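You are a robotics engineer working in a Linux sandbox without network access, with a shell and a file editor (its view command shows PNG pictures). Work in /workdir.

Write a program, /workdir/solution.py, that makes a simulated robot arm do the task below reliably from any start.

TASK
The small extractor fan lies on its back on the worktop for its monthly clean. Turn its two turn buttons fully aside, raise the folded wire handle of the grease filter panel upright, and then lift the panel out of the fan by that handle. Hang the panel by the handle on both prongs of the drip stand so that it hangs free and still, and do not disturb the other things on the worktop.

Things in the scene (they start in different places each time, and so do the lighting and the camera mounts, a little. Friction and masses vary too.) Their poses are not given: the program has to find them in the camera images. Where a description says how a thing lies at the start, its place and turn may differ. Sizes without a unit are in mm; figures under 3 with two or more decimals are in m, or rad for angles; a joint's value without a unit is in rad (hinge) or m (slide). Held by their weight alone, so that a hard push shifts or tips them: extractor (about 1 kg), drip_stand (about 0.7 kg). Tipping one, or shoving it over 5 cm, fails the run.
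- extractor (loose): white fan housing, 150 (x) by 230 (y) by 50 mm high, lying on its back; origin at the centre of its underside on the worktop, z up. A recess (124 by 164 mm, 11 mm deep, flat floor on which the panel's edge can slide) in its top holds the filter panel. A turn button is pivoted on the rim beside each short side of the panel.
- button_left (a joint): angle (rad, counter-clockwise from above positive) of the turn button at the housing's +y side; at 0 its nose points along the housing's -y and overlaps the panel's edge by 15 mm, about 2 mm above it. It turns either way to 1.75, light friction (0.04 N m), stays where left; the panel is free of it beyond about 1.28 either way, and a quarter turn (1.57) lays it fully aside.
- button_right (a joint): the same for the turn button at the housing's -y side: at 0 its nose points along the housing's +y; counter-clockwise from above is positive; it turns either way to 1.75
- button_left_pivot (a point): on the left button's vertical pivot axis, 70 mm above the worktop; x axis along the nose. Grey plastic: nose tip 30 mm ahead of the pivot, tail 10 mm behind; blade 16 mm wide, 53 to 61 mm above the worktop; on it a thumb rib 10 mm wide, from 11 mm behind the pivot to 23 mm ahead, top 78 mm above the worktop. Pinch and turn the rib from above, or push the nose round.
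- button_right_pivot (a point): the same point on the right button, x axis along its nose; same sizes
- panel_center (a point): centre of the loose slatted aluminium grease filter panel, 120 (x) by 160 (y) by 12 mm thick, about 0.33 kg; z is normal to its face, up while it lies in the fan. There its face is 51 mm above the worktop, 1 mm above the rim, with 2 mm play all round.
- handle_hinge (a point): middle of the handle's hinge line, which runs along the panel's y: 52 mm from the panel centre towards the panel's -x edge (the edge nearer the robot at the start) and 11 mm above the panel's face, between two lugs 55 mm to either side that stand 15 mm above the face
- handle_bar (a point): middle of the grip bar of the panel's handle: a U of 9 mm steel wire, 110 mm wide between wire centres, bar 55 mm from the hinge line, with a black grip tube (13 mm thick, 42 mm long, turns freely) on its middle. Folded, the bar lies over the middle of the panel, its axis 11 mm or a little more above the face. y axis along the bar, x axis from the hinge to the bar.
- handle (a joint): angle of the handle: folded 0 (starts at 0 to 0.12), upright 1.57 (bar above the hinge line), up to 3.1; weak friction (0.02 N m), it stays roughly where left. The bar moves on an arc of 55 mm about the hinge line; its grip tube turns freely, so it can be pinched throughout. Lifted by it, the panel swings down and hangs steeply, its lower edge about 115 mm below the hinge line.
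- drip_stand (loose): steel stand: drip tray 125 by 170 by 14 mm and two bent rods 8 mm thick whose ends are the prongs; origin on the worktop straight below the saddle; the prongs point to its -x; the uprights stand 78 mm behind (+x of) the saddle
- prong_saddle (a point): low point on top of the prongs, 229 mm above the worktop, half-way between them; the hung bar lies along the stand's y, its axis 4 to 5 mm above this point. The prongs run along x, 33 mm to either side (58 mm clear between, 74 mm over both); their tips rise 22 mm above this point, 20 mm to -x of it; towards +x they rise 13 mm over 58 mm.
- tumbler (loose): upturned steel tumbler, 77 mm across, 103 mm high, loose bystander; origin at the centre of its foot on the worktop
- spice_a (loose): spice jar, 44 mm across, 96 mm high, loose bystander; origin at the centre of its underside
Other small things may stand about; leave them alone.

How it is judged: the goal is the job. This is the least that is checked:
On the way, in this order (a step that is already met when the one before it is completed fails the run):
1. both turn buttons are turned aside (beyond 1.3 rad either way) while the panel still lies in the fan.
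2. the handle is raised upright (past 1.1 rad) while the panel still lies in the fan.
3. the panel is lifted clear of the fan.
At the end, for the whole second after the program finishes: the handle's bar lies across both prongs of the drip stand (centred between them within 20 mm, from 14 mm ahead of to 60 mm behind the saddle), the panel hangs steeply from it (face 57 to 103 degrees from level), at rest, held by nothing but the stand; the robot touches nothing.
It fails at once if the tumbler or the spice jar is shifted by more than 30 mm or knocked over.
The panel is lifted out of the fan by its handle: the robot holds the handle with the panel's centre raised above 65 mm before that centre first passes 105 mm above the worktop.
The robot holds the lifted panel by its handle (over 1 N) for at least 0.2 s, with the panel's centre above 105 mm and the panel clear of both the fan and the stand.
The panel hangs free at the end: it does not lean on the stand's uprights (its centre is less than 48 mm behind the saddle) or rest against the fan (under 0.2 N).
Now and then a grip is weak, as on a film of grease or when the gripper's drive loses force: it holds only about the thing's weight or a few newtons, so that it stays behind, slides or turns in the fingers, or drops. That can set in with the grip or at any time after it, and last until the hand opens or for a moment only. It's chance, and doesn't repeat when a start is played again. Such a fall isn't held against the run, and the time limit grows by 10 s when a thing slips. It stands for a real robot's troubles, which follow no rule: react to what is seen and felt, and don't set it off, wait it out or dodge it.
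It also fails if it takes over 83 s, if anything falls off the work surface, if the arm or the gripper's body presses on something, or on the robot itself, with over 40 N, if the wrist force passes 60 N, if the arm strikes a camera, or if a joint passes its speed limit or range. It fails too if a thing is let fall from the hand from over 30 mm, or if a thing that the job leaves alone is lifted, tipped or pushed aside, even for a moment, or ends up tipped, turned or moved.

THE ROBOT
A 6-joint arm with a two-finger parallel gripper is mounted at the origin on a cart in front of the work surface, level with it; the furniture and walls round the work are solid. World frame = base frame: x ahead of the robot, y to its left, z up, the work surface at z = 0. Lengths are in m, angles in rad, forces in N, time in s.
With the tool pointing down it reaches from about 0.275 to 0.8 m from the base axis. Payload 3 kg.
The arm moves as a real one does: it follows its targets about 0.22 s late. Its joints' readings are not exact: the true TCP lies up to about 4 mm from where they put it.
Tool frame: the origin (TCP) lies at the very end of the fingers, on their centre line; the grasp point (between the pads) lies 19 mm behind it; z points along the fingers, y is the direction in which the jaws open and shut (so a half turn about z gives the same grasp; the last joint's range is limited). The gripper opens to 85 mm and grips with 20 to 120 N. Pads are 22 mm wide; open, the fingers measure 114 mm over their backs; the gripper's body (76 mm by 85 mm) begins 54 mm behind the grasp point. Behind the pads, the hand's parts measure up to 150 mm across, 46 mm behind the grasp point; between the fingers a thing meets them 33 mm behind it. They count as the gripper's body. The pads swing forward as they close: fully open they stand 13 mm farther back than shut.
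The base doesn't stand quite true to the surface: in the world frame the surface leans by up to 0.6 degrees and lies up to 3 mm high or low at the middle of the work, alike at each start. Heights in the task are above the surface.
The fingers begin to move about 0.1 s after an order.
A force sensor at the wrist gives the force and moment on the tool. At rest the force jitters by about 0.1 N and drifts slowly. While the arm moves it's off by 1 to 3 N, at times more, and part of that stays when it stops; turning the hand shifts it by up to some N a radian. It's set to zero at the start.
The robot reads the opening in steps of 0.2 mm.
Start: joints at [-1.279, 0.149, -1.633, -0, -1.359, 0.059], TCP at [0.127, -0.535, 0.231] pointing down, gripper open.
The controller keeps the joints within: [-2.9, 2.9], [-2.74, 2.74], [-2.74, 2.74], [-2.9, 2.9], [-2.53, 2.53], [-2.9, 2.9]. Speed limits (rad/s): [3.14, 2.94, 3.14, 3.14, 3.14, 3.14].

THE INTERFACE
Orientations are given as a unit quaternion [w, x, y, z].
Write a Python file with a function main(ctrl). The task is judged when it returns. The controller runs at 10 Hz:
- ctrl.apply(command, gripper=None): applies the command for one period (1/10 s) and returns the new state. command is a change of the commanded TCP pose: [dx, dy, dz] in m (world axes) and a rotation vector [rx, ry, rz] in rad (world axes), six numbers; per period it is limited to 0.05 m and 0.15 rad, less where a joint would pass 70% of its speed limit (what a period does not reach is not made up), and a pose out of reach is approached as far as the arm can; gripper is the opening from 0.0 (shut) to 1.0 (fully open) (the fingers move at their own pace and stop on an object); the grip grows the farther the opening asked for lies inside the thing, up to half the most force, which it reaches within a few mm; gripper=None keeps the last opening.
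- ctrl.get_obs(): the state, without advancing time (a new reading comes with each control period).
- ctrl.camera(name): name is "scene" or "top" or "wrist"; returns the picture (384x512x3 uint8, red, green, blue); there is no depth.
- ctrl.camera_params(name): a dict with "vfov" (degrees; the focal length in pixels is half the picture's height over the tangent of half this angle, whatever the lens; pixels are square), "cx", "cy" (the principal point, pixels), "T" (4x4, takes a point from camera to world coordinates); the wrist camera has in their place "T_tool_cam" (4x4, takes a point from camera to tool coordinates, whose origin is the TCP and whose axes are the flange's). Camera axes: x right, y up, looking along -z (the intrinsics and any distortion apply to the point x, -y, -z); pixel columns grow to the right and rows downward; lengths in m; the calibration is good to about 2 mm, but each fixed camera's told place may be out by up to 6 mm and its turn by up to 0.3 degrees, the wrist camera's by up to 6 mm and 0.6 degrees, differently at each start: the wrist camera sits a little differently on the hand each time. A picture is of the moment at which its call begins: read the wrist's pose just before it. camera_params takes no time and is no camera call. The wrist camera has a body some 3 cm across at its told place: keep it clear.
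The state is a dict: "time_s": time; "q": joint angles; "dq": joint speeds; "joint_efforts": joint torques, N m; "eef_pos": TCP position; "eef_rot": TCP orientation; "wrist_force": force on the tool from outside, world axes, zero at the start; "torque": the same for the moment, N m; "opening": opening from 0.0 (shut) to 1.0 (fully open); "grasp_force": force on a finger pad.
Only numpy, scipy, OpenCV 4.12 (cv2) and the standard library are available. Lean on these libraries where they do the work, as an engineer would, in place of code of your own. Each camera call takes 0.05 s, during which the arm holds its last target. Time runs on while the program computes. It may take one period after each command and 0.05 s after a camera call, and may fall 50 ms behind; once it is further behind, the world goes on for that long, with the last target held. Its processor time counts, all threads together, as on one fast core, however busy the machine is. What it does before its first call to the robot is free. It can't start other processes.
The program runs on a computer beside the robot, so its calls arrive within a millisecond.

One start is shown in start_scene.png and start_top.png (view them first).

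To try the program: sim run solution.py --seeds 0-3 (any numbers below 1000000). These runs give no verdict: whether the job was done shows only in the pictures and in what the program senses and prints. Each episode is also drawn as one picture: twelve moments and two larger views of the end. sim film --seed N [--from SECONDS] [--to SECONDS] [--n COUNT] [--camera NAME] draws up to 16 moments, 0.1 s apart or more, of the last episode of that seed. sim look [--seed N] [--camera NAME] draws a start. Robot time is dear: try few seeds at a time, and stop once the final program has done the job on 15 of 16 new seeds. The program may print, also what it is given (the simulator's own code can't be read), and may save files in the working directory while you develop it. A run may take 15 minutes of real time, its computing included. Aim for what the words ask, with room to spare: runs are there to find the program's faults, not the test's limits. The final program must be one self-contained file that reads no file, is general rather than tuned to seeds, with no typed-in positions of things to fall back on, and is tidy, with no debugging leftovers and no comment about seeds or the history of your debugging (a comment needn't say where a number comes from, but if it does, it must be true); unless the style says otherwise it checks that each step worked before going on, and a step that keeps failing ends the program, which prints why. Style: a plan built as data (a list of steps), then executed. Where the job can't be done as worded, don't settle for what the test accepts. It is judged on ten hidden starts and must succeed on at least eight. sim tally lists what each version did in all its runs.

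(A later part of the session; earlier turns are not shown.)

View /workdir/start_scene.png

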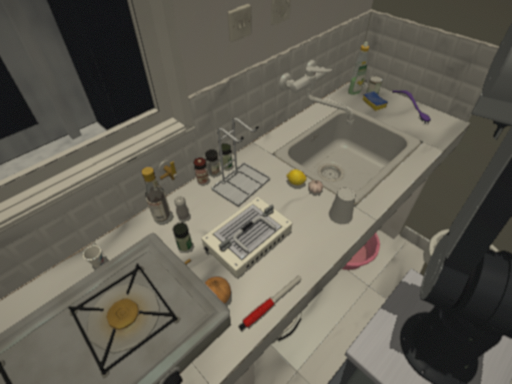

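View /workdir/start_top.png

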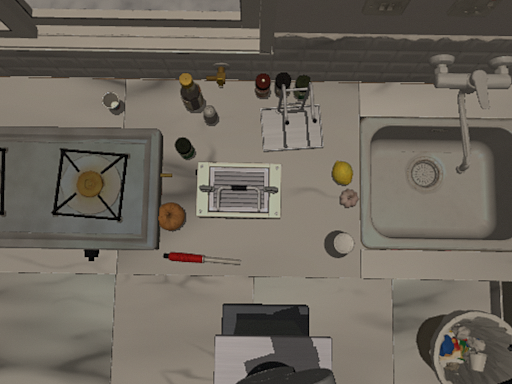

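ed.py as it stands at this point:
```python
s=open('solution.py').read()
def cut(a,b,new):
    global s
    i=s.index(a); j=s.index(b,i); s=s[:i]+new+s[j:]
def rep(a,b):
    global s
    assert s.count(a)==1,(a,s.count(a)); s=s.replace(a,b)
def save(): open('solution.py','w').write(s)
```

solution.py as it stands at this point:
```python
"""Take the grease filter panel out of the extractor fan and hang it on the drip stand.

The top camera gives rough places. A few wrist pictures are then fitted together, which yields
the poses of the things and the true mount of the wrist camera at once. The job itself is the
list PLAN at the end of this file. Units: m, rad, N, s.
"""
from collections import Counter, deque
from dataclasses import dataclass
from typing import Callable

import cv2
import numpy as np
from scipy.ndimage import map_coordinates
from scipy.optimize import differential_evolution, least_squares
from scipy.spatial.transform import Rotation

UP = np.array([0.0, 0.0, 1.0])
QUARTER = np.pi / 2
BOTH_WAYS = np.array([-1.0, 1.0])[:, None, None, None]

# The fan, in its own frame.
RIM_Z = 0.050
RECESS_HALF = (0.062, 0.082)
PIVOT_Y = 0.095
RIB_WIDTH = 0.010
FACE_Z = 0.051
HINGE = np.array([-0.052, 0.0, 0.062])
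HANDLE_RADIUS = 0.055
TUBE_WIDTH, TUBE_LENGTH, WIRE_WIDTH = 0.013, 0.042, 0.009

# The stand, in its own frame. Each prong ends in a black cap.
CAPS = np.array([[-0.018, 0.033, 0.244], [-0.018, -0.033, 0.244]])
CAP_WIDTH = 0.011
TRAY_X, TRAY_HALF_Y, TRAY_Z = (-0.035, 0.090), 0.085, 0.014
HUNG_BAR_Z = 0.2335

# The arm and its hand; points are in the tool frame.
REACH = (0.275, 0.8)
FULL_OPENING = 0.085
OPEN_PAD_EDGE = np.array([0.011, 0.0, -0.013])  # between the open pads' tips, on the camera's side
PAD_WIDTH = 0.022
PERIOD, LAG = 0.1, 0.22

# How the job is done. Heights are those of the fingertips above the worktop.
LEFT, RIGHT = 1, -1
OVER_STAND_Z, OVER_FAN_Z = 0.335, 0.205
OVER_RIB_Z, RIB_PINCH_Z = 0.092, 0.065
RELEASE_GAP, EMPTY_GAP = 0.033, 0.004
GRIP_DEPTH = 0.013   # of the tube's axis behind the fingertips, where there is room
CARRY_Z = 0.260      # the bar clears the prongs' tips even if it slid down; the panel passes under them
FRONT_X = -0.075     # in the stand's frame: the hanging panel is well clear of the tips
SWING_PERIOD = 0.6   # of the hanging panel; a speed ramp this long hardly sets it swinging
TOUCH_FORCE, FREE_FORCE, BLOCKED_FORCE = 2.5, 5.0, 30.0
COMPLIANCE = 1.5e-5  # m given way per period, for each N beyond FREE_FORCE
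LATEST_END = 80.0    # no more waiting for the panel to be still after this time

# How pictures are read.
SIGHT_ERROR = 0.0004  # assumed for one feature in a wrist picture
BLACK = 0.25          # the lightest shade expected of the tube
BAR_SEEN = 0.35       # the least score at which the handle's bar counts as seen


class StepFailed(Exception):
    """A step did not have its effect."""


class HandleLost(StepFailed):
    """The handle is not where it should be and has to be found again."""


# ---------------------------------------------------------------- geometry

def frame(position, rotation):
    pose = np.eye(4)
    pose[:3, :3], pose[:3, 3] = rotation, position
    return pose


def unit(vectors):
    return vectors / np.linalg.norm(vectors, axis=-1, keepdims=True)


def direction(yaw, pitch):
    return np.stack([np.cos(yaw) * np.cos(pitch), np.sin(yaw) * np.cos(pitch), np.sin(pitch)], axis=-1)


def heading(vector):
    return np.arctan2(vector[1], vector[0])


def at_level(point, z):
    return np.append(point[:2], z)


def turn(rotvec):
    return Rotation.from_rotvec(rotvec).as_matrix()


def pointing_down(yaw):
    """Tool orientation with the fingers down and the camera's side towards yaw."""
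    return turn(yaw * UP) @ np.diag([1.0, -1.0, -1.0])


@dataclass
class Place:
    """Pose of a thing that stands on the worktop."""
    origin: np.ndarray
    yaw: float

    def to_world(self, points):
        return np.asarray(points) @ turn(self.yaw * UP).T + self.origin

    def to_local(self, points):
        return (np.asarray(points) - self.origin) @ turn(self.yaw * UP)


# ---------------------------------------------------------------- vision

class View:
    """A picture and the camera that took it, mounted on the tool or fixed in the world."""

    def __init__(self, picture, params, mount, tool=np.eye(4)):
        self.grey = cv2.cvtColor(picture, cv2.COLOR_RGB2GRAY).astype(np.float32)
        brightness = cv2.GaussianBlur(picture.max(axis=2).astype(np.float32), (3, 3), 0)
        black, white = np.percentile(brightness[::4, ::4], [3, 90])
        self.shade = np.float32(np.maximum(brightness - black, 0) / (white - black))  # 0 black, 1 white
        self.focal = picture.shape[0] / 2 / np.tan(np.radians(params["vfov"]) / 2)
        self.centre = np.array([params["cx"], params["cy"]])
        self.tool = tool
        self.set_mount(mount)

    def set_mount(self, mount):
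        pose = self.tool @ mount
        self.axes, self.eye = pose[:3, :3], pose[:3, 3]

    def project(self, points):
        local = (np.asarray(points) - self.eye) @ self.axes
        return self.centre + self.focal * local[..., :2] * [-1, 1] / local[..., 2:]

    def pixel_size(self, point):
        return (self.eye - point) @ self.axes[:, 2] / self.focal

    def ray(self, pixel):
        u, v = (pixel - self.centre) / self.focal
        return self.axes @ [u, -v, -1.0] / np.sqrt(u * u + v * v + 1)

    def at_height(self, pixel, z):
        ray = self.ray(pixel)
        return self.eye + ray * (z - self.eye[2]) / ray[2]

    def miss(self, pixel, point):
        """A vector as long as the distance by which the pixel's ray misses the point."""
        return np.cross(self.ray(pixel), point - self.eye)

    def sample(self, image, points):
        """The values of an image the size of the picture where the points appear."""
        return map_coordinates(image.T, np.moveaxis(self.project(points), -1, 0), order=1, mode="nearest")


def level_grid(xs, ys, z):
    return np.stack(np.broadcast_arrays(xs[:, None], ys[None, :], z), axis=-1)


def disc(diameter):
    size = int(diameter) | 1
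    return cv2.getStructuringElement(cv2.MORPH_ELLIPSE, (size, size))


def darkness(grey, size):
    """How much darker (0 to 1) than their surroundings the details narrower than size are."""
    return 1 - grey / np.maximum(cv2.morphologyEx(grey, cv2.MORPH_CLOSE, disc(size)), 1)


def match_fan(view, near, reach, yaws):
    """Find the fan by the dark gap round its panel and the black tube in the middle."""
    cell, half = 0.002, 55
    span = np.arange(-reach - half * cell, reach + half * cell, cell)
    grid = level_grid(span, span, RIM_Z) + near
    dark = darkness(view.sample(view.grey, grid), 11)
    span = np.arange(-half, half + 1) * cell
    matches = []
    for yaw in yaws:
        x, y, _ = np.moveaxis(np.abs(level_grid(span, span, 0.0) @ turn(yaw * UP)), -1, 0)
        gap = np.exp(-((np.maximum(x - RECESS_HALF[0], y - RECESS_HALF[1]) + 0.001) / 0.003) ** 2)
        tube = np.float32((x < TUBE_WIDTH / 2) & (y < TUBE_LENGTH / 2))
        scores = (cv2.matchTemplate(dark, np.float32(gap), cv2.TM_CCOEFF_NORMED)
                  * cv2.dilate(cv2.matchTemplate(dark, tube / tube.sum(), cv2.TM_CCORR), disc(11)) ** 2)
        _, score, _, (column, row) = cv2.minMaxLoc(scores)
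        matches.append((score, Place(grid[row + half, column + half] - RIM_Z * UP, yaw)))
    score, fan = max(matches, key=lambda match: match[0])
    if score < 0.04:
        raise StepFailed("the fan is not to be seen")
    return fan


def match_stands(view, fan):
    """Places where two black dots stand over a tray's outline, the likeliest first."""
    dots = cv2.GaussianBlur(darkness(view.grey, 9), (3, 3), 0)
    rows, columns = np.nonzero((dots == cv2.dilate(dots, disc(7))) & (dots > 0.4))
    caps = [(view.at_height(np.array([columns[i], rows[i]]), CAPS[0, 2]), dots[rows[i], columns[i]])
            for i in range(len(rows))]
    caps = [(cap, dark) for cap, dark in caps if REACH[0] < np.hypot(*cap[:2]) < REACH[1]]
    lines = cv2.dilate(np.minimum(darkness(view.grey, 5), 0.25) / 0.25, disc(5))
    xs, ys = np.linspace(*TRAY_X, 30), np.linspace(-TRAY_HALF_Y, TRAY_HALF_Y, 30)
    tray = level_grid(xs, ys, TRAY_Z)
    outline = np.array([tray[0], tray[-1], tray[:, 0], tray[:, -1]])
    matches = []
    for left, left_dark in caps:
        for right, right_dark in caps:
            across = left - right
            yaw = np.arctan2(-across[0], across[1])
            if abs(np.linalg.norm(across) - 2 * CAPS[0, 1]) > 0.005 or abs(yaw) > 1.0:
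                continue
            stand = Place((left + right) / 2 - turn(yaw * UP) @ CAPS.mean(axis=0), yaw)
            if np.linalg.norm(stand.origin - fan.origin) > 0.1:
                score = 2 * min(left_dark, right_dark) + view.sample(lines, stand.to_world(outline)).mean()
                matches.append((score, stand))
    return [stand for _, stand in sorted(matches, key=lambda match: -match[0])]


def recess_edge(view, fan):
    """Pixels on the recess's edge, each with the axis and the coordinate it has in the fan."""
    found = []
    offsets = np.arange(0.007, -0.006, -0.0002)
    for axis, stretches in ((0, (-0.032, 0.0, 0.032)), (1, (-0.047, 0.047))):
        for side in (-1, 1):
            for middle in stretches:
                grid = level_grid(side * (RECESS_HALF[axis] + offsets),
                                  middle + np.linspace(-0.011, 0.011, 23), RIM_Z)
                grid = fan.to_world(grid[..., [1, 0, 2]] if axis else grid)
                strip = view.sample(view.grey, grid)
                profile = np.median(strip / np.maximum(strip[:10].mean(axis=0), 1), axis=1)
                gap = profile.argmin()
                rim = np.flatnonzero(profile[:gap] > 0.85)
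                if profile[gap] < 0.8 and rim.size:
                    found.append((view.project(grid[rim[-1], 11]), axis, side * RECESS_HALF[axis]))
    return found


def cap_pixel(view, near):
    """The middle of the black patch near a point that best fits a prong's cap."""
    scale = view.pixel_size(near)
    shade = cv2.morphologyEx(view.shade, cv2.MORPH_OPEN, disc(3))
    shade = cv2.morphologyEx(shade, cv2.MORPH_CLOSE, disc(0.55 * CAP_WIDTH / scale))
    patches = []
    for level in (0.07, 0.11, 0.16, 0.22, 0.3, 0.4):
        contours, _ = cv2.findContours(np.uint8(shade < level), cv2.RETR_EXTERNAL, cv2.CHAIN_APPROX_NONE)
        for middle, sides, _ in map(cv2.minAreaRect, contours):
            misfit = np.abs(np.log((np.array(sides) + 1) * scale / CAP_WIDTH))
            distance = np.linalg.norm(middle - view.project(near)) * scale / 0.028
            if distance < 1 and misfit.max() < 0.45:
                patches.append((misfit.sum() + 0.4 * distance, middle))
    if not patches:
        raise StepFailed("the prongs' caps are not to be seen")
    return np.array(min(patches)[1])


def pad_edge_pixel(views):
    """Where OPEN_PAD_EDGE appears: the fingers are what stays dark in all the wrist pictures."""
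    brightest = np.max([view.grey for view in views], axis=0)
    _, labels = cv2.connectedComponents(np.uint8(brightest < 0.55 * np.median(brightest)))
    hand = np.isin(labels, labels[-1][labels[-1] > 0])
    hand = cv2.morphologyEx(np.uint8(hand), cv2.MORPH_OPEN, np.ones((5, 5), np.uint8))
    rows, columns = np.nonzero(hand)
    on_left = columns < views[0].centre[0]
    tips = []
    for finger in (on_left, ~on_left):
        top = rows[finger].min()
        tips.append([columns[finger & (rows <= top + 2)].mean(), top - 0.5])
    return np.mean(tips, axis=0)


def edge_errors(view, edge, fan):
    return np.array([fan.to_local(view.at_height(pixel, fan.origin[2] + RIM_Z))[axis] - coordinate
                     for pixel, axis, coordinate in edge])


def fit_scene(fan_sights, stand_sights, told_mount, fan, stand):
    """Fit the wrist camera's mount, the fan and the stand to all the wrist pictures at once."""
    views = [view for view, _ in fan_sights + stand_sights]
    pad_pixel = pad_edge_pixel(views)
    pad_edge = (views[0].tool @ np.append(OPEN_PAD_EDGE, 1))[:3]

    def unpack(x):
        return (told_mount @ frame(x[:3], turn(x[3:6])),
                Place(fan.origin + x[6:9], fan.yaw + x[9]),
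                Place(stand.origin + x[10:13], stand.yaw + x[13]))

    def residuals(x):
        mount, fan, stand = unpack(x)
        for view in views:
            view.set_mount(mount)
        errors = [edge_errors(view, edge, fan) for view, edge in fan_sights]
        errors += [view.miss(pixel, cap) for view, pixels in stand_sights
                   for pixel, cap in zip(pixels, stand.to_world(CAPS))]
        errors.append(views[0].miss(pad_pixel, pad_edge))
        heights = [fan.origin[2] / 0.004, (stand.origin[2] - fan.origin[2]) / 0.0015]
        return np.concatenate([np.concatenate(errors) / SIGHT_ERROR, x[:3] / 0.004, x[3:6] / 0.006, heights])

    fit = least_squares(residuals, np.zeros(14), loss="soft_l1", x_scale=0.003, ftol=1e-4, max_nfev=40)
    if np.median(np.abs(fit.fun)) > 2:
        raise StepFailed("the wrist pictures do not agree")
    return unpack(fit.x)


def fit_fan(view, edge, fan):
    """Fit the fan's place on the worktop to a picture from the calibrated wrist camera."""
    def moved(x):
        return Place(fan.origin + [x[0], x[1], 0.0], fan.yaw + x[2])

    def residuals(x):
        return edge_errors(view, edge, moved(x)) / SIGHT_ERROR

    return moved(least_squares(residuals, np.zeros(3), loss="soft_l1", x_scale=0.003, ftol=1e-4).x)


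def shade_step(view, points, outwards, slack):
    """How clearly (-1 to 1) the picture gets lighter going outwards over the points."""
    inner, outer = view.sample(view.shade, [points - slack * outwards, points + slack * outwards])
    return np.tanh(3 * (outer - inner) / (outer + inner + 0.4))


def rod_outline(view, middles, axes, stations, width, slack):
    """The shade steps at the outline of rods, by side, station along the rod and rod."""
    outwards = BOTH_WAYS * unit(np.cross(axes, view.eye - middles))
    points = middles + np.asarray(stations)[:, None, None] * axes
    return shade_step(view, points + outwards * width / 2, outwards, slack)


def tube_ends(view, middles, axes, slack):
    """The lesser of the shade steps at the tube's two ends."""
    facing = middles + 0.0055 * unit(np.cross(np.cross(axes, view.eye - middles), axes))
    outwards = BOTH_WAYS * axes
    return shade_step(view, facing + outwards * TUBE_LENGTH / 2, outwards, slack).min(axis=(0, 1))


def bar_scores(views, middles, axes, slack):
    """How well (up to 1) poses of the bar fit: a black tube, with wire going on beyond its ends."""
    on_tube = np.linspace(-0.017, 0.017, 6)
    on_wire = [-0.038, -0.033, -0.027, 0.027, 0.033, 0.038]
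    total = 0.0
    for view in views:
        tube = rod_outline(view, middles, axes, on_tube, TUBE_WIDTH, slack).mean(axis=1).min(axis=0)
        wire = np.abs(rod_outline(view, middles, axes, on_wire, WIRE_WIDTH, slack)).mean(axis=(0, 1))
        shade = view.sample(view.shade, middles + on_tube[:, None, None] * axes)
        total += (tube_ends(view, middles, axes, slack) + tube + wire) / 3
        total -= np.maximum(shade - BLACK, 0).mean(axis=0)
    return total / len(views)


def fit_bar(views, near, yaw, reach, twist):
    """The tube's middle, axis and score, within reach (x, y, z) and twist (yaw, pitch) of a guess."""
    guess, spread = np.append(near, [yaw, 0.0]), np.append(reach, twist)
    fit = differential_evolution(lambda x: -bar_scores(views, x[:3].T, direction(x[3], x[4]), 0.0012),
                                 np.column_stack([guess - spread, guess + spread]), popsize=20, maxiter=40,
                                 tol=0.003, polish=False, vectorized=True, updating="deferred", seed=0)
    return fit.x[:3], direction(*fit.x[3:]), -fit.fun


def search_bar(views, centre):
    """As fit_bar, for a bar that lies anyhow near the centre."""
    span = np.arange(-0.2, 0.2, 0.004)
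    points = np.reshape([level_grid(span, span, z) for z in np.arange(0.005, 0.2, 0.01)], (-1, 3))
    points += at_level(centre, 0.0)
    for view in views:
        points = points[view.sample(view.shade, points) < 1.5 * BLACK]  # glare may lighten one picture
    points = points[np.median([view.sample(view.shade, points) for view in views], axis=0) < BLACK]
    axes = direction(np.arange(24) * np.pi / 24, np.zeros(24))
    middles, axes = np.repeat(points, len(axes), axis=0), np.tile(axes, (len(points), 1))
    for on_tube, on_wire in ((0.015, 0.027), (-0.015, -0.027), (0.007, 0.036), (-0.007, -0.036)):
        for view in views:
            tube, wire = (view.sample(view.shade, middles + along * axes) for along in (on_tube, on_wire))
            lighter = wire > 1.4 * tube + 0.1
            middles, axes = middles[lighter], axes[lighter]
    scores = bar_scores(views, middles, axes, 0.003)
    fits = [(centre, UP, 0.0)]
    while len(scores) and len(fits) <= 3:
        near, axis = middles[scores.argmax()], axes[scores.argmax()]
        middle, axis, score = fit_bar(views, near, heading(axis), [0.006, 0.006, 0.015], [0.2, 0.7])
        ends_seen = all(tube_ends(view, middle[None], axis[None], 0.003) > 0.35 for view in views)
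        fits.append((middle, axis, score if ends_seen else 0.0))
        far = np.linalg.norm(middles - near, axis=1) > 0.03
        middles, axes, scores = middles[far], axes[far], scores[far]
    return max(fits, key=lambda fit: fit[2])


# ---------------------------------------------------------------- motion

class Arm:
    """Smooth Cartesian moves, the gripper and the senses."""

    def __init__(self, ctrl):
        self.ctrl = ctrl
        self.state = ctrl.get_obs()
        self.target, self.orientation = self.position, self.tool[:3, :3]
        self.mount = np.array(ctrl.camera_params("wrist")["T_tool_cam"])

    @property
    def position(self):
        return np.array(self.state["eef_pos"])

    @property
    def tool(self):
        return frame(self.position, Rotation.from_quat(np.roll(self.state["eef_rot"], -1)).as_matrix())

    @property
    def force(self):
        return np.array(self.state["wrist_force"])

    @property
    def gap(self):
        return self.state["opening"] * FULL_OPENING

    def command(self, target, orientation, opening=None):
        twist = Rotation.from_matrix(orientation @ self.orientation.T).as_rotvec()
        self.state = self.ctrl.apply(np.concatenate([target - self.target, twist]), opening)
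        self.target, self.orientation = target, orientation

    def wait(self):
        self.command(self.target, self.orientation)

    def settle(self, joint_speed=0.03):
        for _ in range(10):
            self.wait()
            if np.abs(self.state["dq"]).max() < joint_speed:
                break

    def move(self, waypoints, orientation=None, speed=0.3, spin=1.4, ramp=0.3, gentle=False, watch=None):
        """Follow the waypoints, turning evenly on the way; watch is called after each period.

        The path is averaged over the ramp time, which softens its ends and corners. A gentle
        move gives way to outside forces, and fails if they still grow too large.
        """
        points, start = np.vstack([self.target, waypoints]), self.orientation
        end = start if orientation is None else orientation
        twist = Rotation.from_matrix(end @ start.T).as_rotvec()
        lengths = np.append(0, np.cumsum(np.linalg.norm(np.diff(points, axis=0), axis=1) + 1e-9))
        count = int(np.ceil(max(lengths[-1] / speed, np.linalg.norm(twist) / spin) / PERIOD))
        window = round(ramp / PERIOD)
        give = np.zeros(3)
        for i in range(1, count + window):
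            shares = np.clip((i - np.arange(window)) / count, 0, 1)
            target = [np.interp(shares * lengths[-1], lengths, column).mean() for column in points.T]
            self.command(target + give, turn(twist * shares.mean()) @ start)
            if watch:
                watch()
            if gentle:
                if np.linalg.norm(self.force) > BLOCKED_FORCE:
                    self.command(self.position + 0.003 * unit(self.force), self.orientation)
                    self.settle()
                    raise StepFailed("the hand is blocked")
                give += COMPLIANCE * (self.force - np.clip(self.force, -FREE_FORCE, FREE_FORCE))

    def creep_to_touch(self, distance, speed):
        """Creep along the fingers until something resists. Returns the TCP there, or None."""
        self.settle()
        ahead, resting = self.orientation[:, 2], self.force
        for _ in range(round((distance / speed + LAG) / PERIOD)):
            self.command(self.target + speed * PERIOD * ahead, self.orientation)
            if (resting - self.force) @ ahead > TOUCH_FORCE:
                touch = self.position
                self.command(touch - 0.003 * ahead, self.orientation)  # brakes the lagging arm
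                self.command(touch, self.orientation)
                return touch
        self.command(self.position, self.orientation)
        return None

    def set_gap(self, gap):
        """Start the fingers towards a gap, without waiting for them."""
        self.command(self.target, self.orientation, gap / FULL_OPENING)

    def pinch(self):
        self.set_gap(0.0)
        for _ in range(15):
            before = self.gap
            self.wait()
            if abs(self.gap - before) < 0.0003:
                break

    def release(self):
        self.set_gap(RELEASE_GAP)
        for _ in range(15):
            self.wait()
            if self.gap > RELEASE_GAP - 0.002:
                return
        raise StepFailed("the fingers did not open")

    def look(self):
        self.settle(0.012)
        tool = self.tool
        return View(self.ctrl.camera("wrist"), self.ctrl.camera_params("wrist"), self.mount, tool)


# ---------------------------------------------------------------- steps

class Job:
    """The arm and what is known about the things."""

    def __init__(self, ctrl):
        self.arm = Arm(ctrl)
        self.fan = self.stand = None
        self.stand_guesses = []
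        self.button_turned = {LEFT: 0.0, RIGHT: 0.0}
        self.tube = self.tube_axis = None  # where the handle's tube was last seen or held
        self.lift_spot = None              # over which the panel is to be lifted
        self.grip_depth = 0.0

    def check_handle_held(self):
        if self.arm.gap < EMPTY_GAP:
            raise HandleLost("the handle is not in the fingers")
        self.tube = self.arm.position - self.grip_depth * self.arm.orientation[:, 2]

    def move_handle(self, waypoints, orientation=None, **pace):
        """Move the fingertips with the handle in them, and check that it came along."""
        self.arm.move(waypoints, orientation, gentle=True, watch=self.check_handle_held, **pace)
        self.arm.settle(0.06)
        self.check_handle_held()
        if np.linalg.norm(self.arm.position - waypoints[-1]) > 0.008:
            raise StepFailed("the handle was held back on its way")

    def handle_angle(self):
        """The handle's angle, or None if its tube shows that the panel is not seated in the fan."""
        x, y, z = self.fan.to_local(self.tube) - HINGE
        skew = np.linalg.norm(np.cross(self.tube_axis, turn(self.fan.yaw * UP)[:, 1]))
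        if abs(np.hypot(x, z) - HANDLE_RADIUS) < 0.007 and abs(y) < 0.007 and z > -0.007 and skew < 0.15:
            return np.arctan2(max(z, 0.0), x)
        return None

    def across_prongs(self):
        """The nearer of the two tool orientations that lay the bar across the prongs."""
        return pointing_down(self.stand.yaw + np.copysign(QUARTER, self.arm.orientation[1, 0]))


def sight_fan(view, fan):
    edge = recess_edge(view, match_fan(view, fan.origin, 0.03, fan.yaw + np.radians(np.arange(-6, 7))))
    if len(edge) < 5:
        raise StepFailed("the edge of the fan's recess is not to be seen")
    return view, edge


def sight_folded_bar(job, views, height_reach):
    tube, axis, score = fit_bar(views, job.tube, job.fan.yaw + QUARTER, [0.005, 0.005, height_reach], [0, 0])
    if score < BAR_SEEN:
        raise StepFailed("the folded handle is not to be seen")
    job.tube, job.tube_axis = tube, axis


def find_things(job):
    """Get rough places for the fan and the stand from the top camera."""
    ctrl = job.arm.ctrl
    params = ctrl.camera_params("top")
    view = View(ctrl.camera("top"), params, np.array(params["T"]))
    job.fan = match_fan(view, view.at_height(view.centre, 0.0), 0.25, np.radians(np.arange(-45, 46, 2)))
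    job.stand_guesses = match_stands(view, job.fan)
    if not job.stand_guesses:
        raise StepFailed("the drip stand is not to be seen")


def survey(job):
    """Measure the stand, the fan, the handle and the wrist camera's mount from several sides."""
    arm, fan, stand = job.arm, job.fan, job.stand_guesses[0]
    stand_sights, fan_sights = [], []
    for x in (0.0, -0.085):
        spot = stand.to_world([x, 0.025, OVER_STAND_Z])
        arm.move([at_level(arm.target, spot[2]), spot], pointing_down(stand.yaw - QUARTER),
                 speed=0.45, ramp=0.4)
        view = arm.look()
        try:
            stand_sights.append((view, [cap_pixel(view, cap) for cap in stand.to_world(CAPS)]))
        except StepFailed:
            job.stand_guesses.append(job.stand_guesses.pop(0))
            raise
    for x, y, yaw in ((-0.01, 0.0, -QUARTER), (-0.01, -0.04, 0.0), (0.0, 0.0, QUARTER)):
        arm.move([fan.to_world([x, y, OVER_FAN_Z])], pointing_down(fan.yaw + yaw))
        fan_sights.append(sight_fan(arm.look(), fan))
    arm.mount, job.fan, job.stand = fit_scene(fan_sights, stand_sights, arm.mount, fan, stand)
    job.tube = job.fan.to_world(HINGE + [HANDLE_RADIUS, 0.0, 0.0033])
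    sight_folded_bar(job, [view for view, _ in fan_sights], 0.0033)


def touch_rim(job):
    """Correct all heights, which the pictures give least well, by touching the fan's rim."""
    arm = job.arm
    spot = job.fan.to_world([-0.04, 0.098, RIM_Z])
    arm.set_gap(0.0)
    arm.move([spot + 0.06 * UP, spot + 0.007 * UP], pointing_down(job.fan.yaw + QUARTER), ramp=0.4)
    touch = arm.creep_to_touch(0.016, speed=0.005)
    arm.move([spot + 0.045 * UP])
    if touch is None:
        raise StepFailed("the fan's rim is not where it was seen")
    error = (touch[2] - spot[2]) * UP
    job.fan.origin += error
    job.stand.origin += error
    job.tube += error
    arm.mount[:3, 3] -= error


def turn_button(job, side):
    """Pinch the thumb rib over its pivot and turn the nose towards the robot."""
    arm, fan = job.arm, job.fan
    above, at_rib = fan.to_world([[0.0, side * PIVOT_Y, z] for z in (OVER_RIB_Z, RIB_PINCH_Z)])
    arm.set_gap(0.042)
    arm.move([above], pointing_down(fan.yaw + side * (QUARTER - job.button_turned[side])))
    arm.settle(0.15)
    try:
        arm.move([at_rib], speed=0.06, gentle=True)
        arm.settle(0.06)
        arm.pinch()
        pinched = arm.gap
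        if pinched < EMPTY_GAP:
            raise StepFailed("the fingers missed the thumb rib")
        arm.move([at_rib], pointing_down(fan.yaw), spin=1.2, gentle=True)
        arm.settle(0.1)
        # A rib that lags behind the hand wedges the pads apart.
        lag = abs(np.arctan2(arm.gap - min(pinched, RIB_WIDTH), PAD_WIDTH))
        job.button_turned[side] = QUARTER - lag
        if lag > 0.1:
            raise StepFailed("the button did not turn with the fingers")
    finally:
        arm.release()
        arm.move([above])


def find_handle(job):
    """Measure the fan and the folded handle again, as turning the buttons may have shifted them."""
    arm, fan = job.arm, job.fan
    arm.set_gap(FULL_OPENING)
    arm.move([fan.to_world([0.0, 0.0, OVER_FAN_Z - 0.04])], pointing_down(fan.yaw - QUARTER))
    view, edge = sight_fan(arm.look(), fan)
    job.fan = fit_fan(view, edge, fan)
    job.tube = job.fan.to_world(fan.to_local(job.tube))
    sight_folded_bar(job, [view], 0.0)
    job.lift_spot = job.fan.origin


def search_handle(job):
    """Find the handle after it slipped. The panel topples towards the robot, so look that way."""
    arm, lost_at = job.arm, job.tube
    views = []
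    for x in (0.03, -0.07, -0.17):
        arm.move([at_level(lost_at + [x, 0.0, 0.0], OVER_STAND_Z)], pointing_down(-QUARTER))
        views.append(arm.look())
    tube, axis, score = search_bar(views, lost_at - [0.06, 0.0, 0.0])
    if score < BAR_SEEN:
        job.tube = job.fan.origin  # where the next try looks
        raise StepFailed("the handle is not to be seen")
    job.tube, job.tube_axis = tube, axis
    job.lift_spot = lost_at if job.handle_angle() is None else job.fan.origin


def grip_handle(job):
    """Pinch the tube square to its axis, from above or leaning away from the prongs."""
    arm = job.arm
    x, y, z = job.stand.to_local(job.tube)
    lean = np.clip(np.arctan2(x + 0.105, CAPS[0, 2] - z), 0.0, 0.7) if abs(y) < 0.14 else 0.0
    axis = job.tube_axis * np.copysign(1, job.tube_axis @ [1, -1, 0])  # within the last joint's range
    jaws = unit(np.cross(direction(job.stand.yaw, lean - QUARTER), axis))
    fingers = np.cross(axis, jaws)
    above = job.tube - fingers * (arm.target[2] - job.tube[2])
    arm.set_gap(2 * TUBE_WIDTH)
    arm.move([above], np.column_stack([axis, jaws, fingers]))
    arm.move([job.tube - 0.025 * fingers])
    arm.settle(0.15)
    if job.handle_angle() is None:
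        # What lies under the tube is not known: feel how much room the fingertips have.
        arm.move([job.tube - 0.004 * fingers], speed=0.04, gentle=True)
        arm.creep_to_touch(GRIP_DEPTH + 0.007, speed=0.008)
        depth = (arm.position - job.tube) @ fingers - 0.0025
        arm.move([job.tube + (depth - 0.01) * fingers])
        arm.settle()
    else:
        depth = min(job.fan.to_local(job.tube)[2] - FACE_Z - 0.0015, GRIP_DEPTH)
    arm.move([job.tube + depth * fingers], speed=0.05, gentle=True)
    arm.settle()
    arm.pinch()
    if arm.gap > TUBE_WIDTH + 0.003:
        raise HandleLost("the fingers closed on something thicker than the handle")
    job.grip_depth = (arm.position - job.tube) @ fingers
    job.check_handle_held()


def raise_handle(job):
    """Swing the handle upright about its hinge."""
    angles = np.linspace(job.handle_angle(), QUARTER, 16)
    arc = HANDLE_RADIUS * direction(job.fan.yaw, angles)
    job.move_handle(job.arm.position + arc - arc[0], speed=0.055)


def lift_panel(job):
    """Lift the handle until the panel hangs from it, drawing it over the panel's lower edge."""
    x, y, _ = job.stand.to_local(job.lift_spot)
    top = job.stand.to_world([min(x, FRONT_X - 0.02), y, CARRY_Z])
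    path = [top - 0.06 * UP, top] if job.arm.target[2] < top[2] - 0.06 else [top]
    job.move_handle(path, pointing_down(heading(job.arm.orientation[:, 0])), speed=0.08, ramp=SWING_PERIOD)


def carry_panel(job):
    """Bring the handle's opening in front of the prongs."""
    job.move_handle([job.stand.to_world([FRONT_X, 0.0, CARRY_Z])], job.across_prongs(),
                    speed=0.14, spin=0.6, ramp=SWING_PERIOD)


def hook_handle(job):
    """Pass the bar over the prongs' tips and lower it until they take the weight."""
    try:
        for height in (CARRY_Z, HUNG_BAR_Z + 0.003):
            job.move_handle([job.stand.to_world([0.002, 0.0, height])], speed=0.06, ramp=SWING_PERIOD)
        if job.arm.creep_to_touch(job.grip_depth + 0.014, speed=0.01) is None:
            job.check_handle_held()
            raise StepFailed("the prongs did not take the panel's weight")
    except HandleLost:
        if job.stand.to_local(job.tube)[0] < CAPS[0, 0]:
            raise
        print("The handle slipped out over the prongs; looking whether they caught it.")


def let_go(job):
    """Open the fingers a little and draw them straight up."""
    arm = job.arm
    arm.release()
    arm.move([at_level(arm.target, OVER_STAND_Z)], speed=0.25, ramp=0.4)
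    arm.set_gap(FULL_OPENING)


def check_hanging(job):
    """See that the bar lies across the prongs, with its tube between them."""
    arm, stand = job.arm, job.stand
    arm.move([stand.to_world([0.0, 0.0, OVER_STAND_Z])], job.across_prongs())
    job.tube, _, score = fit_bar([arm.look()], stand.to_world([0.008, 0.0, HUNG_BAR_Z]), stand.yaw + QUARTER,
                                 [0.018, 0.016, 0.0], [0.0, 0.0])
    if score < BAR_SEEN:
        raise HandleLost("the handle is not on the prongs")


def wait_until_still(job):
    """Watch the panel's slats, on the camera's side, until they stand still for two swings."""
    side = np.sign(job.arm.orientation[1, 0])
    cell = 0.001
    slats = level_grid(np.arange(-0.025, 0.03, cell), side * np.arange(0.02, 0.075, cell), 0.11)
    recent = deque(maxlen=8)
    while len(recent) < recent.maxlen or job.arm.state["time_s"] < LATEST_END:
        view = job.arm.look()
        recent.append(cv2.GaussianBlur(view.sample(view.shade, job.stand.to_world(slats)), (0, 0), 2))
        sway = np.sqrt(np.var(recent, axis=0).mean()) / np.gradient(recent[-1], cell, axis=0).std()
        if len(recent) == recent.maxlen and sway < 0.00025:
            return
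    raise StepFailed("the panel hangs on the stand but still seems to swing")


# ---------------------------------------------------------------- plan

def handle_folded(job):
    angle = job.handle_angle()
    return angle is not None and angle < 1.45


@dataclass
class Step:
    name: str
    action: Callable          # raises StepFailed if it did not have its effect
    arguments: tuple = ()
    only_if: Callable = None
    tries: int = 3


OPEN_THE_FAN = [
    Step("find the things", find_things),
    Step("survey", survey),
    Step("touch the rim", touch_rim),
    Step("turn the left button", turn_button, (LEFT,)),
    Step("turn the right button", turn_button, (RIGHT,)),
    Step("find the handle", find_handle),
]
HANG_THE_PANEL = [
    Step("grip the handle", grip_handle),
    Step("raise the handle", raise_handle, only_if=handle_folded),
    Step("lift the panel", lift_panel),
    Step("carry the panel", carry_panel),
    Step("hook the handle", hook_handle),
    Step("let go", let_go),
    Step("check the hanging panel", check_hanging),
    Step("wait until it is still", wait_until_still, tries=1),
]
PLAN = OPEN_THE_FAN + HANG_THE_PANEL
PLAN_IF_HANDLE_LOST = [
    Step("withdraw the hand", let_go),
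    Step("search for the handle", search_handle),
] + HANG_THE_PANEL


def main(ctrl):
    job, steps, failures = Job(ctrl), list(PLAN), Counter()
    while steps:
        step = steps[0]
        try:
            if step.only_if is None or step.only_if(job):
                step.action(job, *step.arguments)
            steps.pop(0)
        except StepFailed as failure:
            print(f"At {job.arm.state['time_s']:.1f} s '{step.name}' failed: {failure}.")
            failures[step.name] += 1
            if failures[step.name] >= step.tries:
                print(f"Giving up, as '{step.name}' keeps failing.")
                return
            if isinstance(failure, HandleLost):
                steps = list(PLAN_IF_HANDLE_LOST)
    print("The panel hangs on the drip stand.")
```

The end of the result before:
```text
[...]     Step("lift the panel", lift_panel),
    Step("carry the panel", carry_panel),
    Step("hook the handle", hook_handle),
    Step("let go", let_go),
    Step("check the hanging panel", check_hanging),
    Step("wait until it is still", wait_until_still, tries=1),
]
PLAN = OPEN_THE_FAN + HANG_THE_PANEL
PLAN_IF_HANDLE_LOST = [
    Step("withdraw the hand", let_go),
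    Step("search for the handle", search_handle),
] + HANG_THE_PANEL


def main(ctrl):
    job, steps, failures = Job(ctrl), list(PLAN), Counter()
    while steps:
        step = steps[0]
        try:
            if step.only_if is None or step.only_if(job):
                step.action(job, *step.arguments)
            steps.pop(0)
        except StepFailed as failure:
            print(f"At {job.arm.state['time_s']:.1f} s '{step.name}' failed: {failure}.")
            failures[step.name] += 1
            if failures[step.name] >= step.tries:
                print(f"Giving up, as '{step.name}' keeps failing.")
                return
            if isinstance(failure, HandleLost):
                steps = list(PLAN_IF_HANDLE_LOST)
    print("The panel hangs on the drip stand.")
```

```bash
cd /workdir; python3 - <<'E'
from ed import *
rep("        skew = np.linalg.norm(np.cross(self.tube_axis, turn(self.fan.yaw * UP)[:, 1]))\n","        skew = abs(np.cos(heading(self.tube_axis) - self.fan.yaw))\n")
rep('''    job.tube, job.tube_axis = tube, axis
    job.lift_spot = lost_at if job.handle_angle() is None else job.fan.origin
''','''    job.tube, job.tube_axis, job.lift_spot = tube, axis, lost_at
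    if job.handle_angle() is not None:
        job.tube_axis, job.lift_spot = direction(job.fan.yaw + QUARTER, 0.0), job.fan.origin
''')
rep("def sight_folded_bar(",'''def sight_stand(views, stand):
    sights = [(view, [cap_pixel(view, cap) for cap in stand.to_world(CAPS)]) for view in views]
    caps = np.array([[view.at_height(pixel, CAPS[0, 2]) for pixel in pixels] for view, pixels in sights])
    spacing = np.linalg.norm(caps[:, 0] - caps[:, 1], axis=1)
    if np.ptp(caps, axis=0).max() > 0.009 or np.abs(spacing - 2 * CAPS[0, 1]).max() > 0.006:
        raise StepFailed("the black spots seen are not the prongs' caps")
    return sights


def sight_folded_bar(''')
cut("    stand_sights, fan_sights = [], []","    for x, y, yaw in ((",'''    stand_views, fan_sights = [], []
    for x in (0.0, -0.085):
        spot = stand.to_world([x, 0.025, OVER_STAND_Z])
        arm.move([at_level(arm.target, spot[2]), spot], pointing_down(stand.yaw - QUARTER),
                 speed=0.45, ramp=0.4)
        stand_views.append(arm.look())
    try:
        stand_sights = sight_stand(stand_views, stand)
    except StepFailed:
        job.stand_guesses.append(job.stand_guesses.pop(0))  # the next try takes the next guess
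        raise
''')
rep('''    job.tube = job.fan.to_world(HINGE + [HANDLE_RADIUS, 0.0, 0.0033])
    sight_folded_bar(job, [view for view, _ in fan_sights], 0.0033)''','''    job.tube = job.fan.to_world(HINGE + [HANDLE_RADIUS, 0.0, FOLDED_PLAY / 2])
    sight_folded_bar(job, [view for view, _ in fan_sights], FOLDED_PLAY / 2)''')
rep("HANDLE_RADIUS = 0.055\n","HANDLE_RADIUS = 0.055\nFOLDED_PLAY = 0.12 * HANDLE_RADIUS  # the folded bar lies up to this much above the hinge\n")
rep('''        heights = [fan.origin[2] / 0.004, (stand.origin[2] - fan.origin[2]) / 0.0015]
        return np.concatenate([np.concatenate(errors) / SIGHT_ERROR, x[:3] / 0.004, x[3:6] / 0.006, heights])
''','''        # The mount is near the told one, and both things stand on the nearly level worktop.
        priors = [x[:3] / 0.004, x[3:6] / 0.006,
                  [fan.origin[2] / 0.004, (stand.origin[2] - fan.origin[2]) / 0.0015]]
        return np.concatenate([np.concatenate(errors) / SIGHT_ERROR, *priors])
''')
rep('''    caps = [(view.at_height(np.array([columns[i], rows[i]]), CAPS[0, 2]), dots[rows[i], columns[i]])
            for i in range(len(rows))]''','''    caps = [(view.at_height(np.array([column, row]), CAPS[0, 2]), dots[row, column])
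            for row, column in zip(rows, columns)]''')
rep('''feel how much room the fingertips have.
''','''feel how much room the fingertips have, then come
        # down afresh and stop short of that, because the pads swing forward as they close.
''')
rep('''    facing = middles + 0.0055 * unit(np.cross(np.cross(axes, view.eye - middles), axes))
''','''    to_camera = unit(np.cross(np.cross(axes, view.eye - middles), axes))
    facing = middles + to_camera * (TUBE_WIDTH + WIRE_WIDTH) / 4
''')
rep("The panel topples towards the robot, so look that way.","The panel tends to topple towards the robot.")
save()
E
cat > t9.py <<'E'
from solution import *
import pickle,glob
def pose(o): return frame(o['eef_pos'],Rotation.from_quat(o['eef_rot'],scalar_first=True).as_matrix())
for n in sorted(glob.glob('data/r_*')):
    log,pics,fan,stand=pickle.load(open(n,'rb')); stand=Place(*stand); fan=Place(*fan)
    G=lambda k,fin=True:[View(im,p,pics[-1][5] if fin else M,pose(o)) for s,_,o,p,im,M in pics if s.startswith(k)]
    f=lambda v:round(fit_bar([v],stand.to_world([0.008,0,HUNG_BAR_Z]),stand.yaw+QUARTER,[.018,.016,0],[0,0])[2],2)
    S=sight_stand(G('survey',False)[:2],stand); caps=np.array([[v.at_height(p,CAPS[0,2]) for p in P] for v,P in S])
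    g=lambda V:round(fit_bar(V,fan.to_world([.003,0,.065]),fan.yaw+QUARTER,[.005,.005,.003],[0,0])[2],2)
    print(n,'empty',f(G('survey')[0]),'hung',[f(v) for v in G('check')[:1]],'folded',g(G('survey')[2:5]),g(G('find the h')[:1]),'caps',round(np.ptp(caps,axis=0).max()*1e3,1),(np.linalg.norm(caps[:,0]-caps[:,1],axis=1)*1e3).round(1),[len(sight_fan(v,fan)[1]) for v in G('survey')[2:5]+G('find the h')[:1]])
E
python3 t9.py | sed 's/np.float64//'
echo '[[["carry",11]]]' > inj.json; sed -i 's/s.left=5/s.left=3/' inj.py; rm -f data/lock*; cat solution.py harness.py inj.py > dev_inj.py; sim run dev_inj.py --seeds 25 | cut -c1-190 | grep -v "find the th\|survey  \|touch the rim  "
echo '[[["hook",13]],[["hook",21]]]' > inj.json; rm -f data/lock*;  sim run dev_inj.py --seeds 33,34 | cut -c1-190 | grep -v "find the th\|survey  \|touch the rim  "
```

```text
data/r_65836.pkl empty 0.01 hung [] folded 0.58 0.58 caps 2.5 [68.1 67.9] [10, 10, 10, 10]
data/r_65982.pkl empty -0.4 hung [(0.56)] folded 0.47 0.48 caps 2.3 [67.5 67.1] [10, 10, 10, 10]
data/r_67252.pkl empty -0.23 hung [(0.69)] folded 0.63 0.67 caps 1.9 [67.8 67.8] [10, 10, 10, 10]
data/r_68381.pkl empty -0.32 hung [(0.64)] folded 0.64 0.66 caps 1.0 [66.8 66.4] [9, 10, 10, 10]
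data/r_69298.pkl empty -0.24 hung [(0.69)] folded 0.67 0.81 caps 1.0 [66.5 65.9] [10, 10, 10, 10]
data/r_72971.pkl empty -0.11 hung [(0.66)] folded 0.67 0.7 caps 2.3 [68.4 67.6] [10, 10, 10, 10]
data/r_73798.pkl empty -0.14 hung [(0.71)] folded 0.66 0.79 caps 1.8 [67.3 67. ] [10, 10, 10, 9]
data/r_76161.pkl empty -0.44 hung [(0.7)] folded 0.62 0.7 caps 2.8 [68.2 67.7] [10, 10, 10, 10]
data/r_78044.pkl empty -0.41 hung [] folded 0.61 0.66 caps 1.2 [67.1 67.5] [10, 10, 9, 10]
data/r_80993.pkl empty -0.22 hung [(0.6)] folded 0.66 0.66 caps 0.8 [66.5 65.9] [9, 10, 10, 8]
data/r_91771.pkl empty -0.14 hung [] folded 0.57 0.65 caps 1.9 [67.3 67.4] [9, 7, 10, 9]
data/r_91995.pkl empty -0.5 hung [(0.66)] folded 0.62 0.69 caps 2.1 [68.4 68.3] [9, 9, 9, 7]
data/r_92139.pkl empty -0.19 hung [(0.55)] folded 0.54 0.53 caps 2.7 [67.7 68.3] [9, 8, 10, 9]
data/r_93091.pkl empty -0.1 hung [(0.59)] folded 0.61 0.6 caps 1.4 [67.8 67.7] [10, 10, 10, 10]
data/r_93294.pkl empty 0.08 hung [(0.6)] folded 0.55 0.53 caps 2.4 [66.7 67.2] [6, 8, 8, 7]
data/r_93961.pkl empty -0.34 hung [] folded 0.63 0.66 caps 0.5 [65.4 65.4] [10, 10, 10, 9]
data/r_98409.pkl empty -0.49 hung [(0.62)] folded 0.55 0.68 caps 2.5 [67.9 67.8] [10, 9, 10, 9]
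seed 25: ran (62.84 s, 1.29 s of it while the program computed)
  peaks (forces smoothed over 0.04 s; joint_speed as a share of its limit): {'wrist_N': 17.74, 'joint_speed': 0.46}
  printed:
    INJECT [['carry', 11]]
     19.1 turn the left button   F 17.9 fz  0.4 gap 33.0 
     24.8 turn the right button  F 17.0 fz -1.4 gap 33.0 
     27.0 find the handle        F  2.0 fz  0.4 gap 85.0 fan [484.2  17.9   2.7] 0.136 stand [683.8 -29.7  -0.8] 0.119 tube [ 3.2  0.1 67.3] [-0.1361  0.9907  0.    ] d 0.0
     29.7 grip the handle        F  1.7 fz -0.1 gap 10.6  tube [ 3.3  0.  67.3] [-0.1361  0.9907  0.    ] d 12.2
     31.6 raise the handle       F  2.4 fz -1.9 gap 10.6 
     34.3 lift the panel         F  3.9 fz -2.6 gap 10.6 
     35.7 carry the panel        F  4.2 fz  0.7 gap  2.1 
    At 35.7 s 'carry the panel' failed: the handle is not in the fingers.
     36.9 withdraw the hand      F  1.8 fz  1.5 gap 33.0 
     40.2 search for the handle  F  2.0 fz  0.3 gap 85.0 fan [484.2  17.9   2.7] 0.136 stand [683.8 -29.7  -0.8] 0.119 tube [ 79.2 -54.2  67.5] [-0.0387  0.9986 -0.0348] d 12.2
     48.5 grip the handle        F  2.7 fz -0.3 gap 10.9  tube [ 79.6 -54.7  67.5] [-0.0387  0.9986 -0.0348] d 12.7
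     51.7 lift the panel         F  4.1 fz -3.4 gap 10.9 
     52.6 carry the panel        F  3.5 fz -3.4 gap 10.9 
     57.8 hook the handle        F  5.9 fz  5.6 gap 10.9  bar [  2.3  -0.3 232. ]
     59.0 let go                 F  5.8 fz  1.0 gap 33.0 
     59.5 check the hanging pane F  0.7 fz  0.0 gap 85.0  bar [  2.2  -0.2 233.5]
     61.4 wait until it is still F  0.4 fz  0.3 gap 85.0 
    The panel hangs on the drip stand.
    data/r_73798.pkl
seed 25 drawn, picture: /workdir/pics/film_22_25.png
1 run
seed 33: stopped at 58.63 s: the program stopped with an error, or used up its computing time (58.63 s, 0.48 s of it while the program computed)
  peaks (forces smoothed over 0.04 s; joint_speed as a share of its limit): {'wrist_N': 15.87, 'joint_speed': 0.46}
  printed:
    Traceback (most recent call last):
      File "/workdir/dev_inj.py", line 857, in main
        _pk.dump((spy.log,spy.pics,(spy.job.fan.origin,spy.job.fan.yaw),(spy.job.stand.origin,spy.job.stand.yaw) if spy.job.stand else None),open(name,'wb'))
        ~~~~~~~~^^^^^^^^^^^^^^^^^^^^^^^^^^^^^^^^^^^^^^^^^^^^^^^^^^^^^^^^^^^^^^^^^^^^^^^^^^^^^^^^^^^^^^^^^^^^^^^^^^^^^^^^^^^^^^^^^^^^^^^^^^^^^^^^^^^^^^^^^^^^^
    OSError: [Errno 27] File too large
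    INJECT [['hook', 21]]
     18.1 turn the left button   F 16.5 fz -0.5 gap 33.0 
     23.8 turn the right button  F 12.2 fz -1.0 gap 33.0 
     26.0 find the handle        F  2.5 fz -0.2 gap 85.0 fan [524.7  26.5   2.9] -0.034 stand [665.7  36.4   2.6] -0.007 tube [ 1.8 -0.4 66.8] [0.0342 0.9994 0.    ] d 0.0
     28.8 grip the handle        F  5.1 fz -0.1 gap 10.6  tube [ 1.8 -0.5 66.8] [0.0342 0.9994 0.    ] d 12.3
     30.7 raise the handle       F  4.7 fz  3.9 gap 10.6 
     33.5 lift the panel         F  4.6 fz -4.4 gap 10.6 
     34.7 carry the panel        F  4.5 fz -3.7 gap 10.6 
    The handle slipped out over the prongs; looking whether they caught it.
     37.1 hook the handle        F  4.3 fz  0.5 gap  2.1  bar [  3.5  -0.1 270.8]
     38.3 let go                 F  1.7 fz  0.8 gap 33.0 
     38.8 check the hanging pane F  1.1 fz -0.1 gap 85.0  bar [  7.1   0.7 233.5]
     58.5 wait until it is still F  0.5 fz -0.3 gap 85.0 
    The panel hangs on the drip stand.
    data/r_92905.pkl
seed 34: ran (64.37 s, 0.77 s of it while the program computed)
  peaks (forces smoothed over 0.04 s; joint_speed as a share of its limit): {'wrist_N': 15.5, 'joint_speed': 0.46}
  printed:
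    INJECT [['hook', 13]]
     18.4 turn the left button   F 17.1 fz -0.6 gap 33.0 
     24.1 turn the right button  F 13.7 fz -0.3 gap 33.0 
     26.3 find the handle        F  2.5 fz -0.0 gap 85.0 fan [528.8   7.6   2.8] 0.022 stand [684.8 -57.   -1.5] 0.059 tube [ 4.2  0.2 67.1] [-0.0224  0.9997  0.    ] d 0.0
     29.0 grip the handle        F  1.9 fz -0.3 gap 10.6  tube [ 4.4 -0.3 67.1] [-0.0224  0.9997  0.    ] d 12.2
     30.9 raise the handle       F  3.0 fz -2.8 gap 10.6 
     33.6 lift the panel         F  5.4 fz -4.1 gap 10.6 
     35.1 carry the panel        F  4.9 fz -4.2 gap 10.6 
    The handle slipped out over the prongs; looking whether they caught it.
     36.7 hook the handle        F  5.1 fz  0.5 gap  2.1  bar [ -8.4  -0.5 273.2]
     37.9 let go                 F  1.6 fz -0.1 gap 33.0 
     38.4 check the hanging pane F  1.3 fz  0.1 gap 85.0  bar [ -8.2  11.5 233.5]
    At 38.4 s 'check the hanging panel' failed: the handle is not on the prongs.
     39.2 withdraw the hand      F  0.4 fz  0.1 gap 33.0 
     42.6 search for the handle  F  2.0 fz -0.2 gap 85.0 fan [528.8   7.6   2.8] 0.022 stand [684.8 -57.   -1.5] 0.059 tube [ 56.3 -72.8  60.6] [-0.0353  0.9969 -0.0708] d 12.2
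     50.3 grip the handle        F 15.2 fz -0.1 gap 10.9  tube [ 57.6 -73.6  60.7] [-0.0353  0.9969 -0.0708] d 7.9
     53.5 lift the panel         F  5.2 fz -3.8 gap 10.6 
     54.4 carry the panel        F  4.9 fz -3.7 gap 10.6 
     59.1 hook the handle        F  5.0 fz  1.4 gap 10.6  bar [  2.2  -0.3 232.9]
     60.3 let go                 F  1.8 fz  1.1 gap 33.0 
     60.8 check the hanging pane F  0.6 fz -0.2 gap 85.0  bar [  1.2  -1.4 233.5]
     62.9 wait until it is still F  0.4 fz  0.0 gap 85.0 
    The panel hangs on the drip stand.
    data/r_92325.pkl
seed 33 drawn, picture: /workdir/pics/film_24_33.png
seed 34 drawn, picture: /workdir/pics/film_24_34.png
2 run
```

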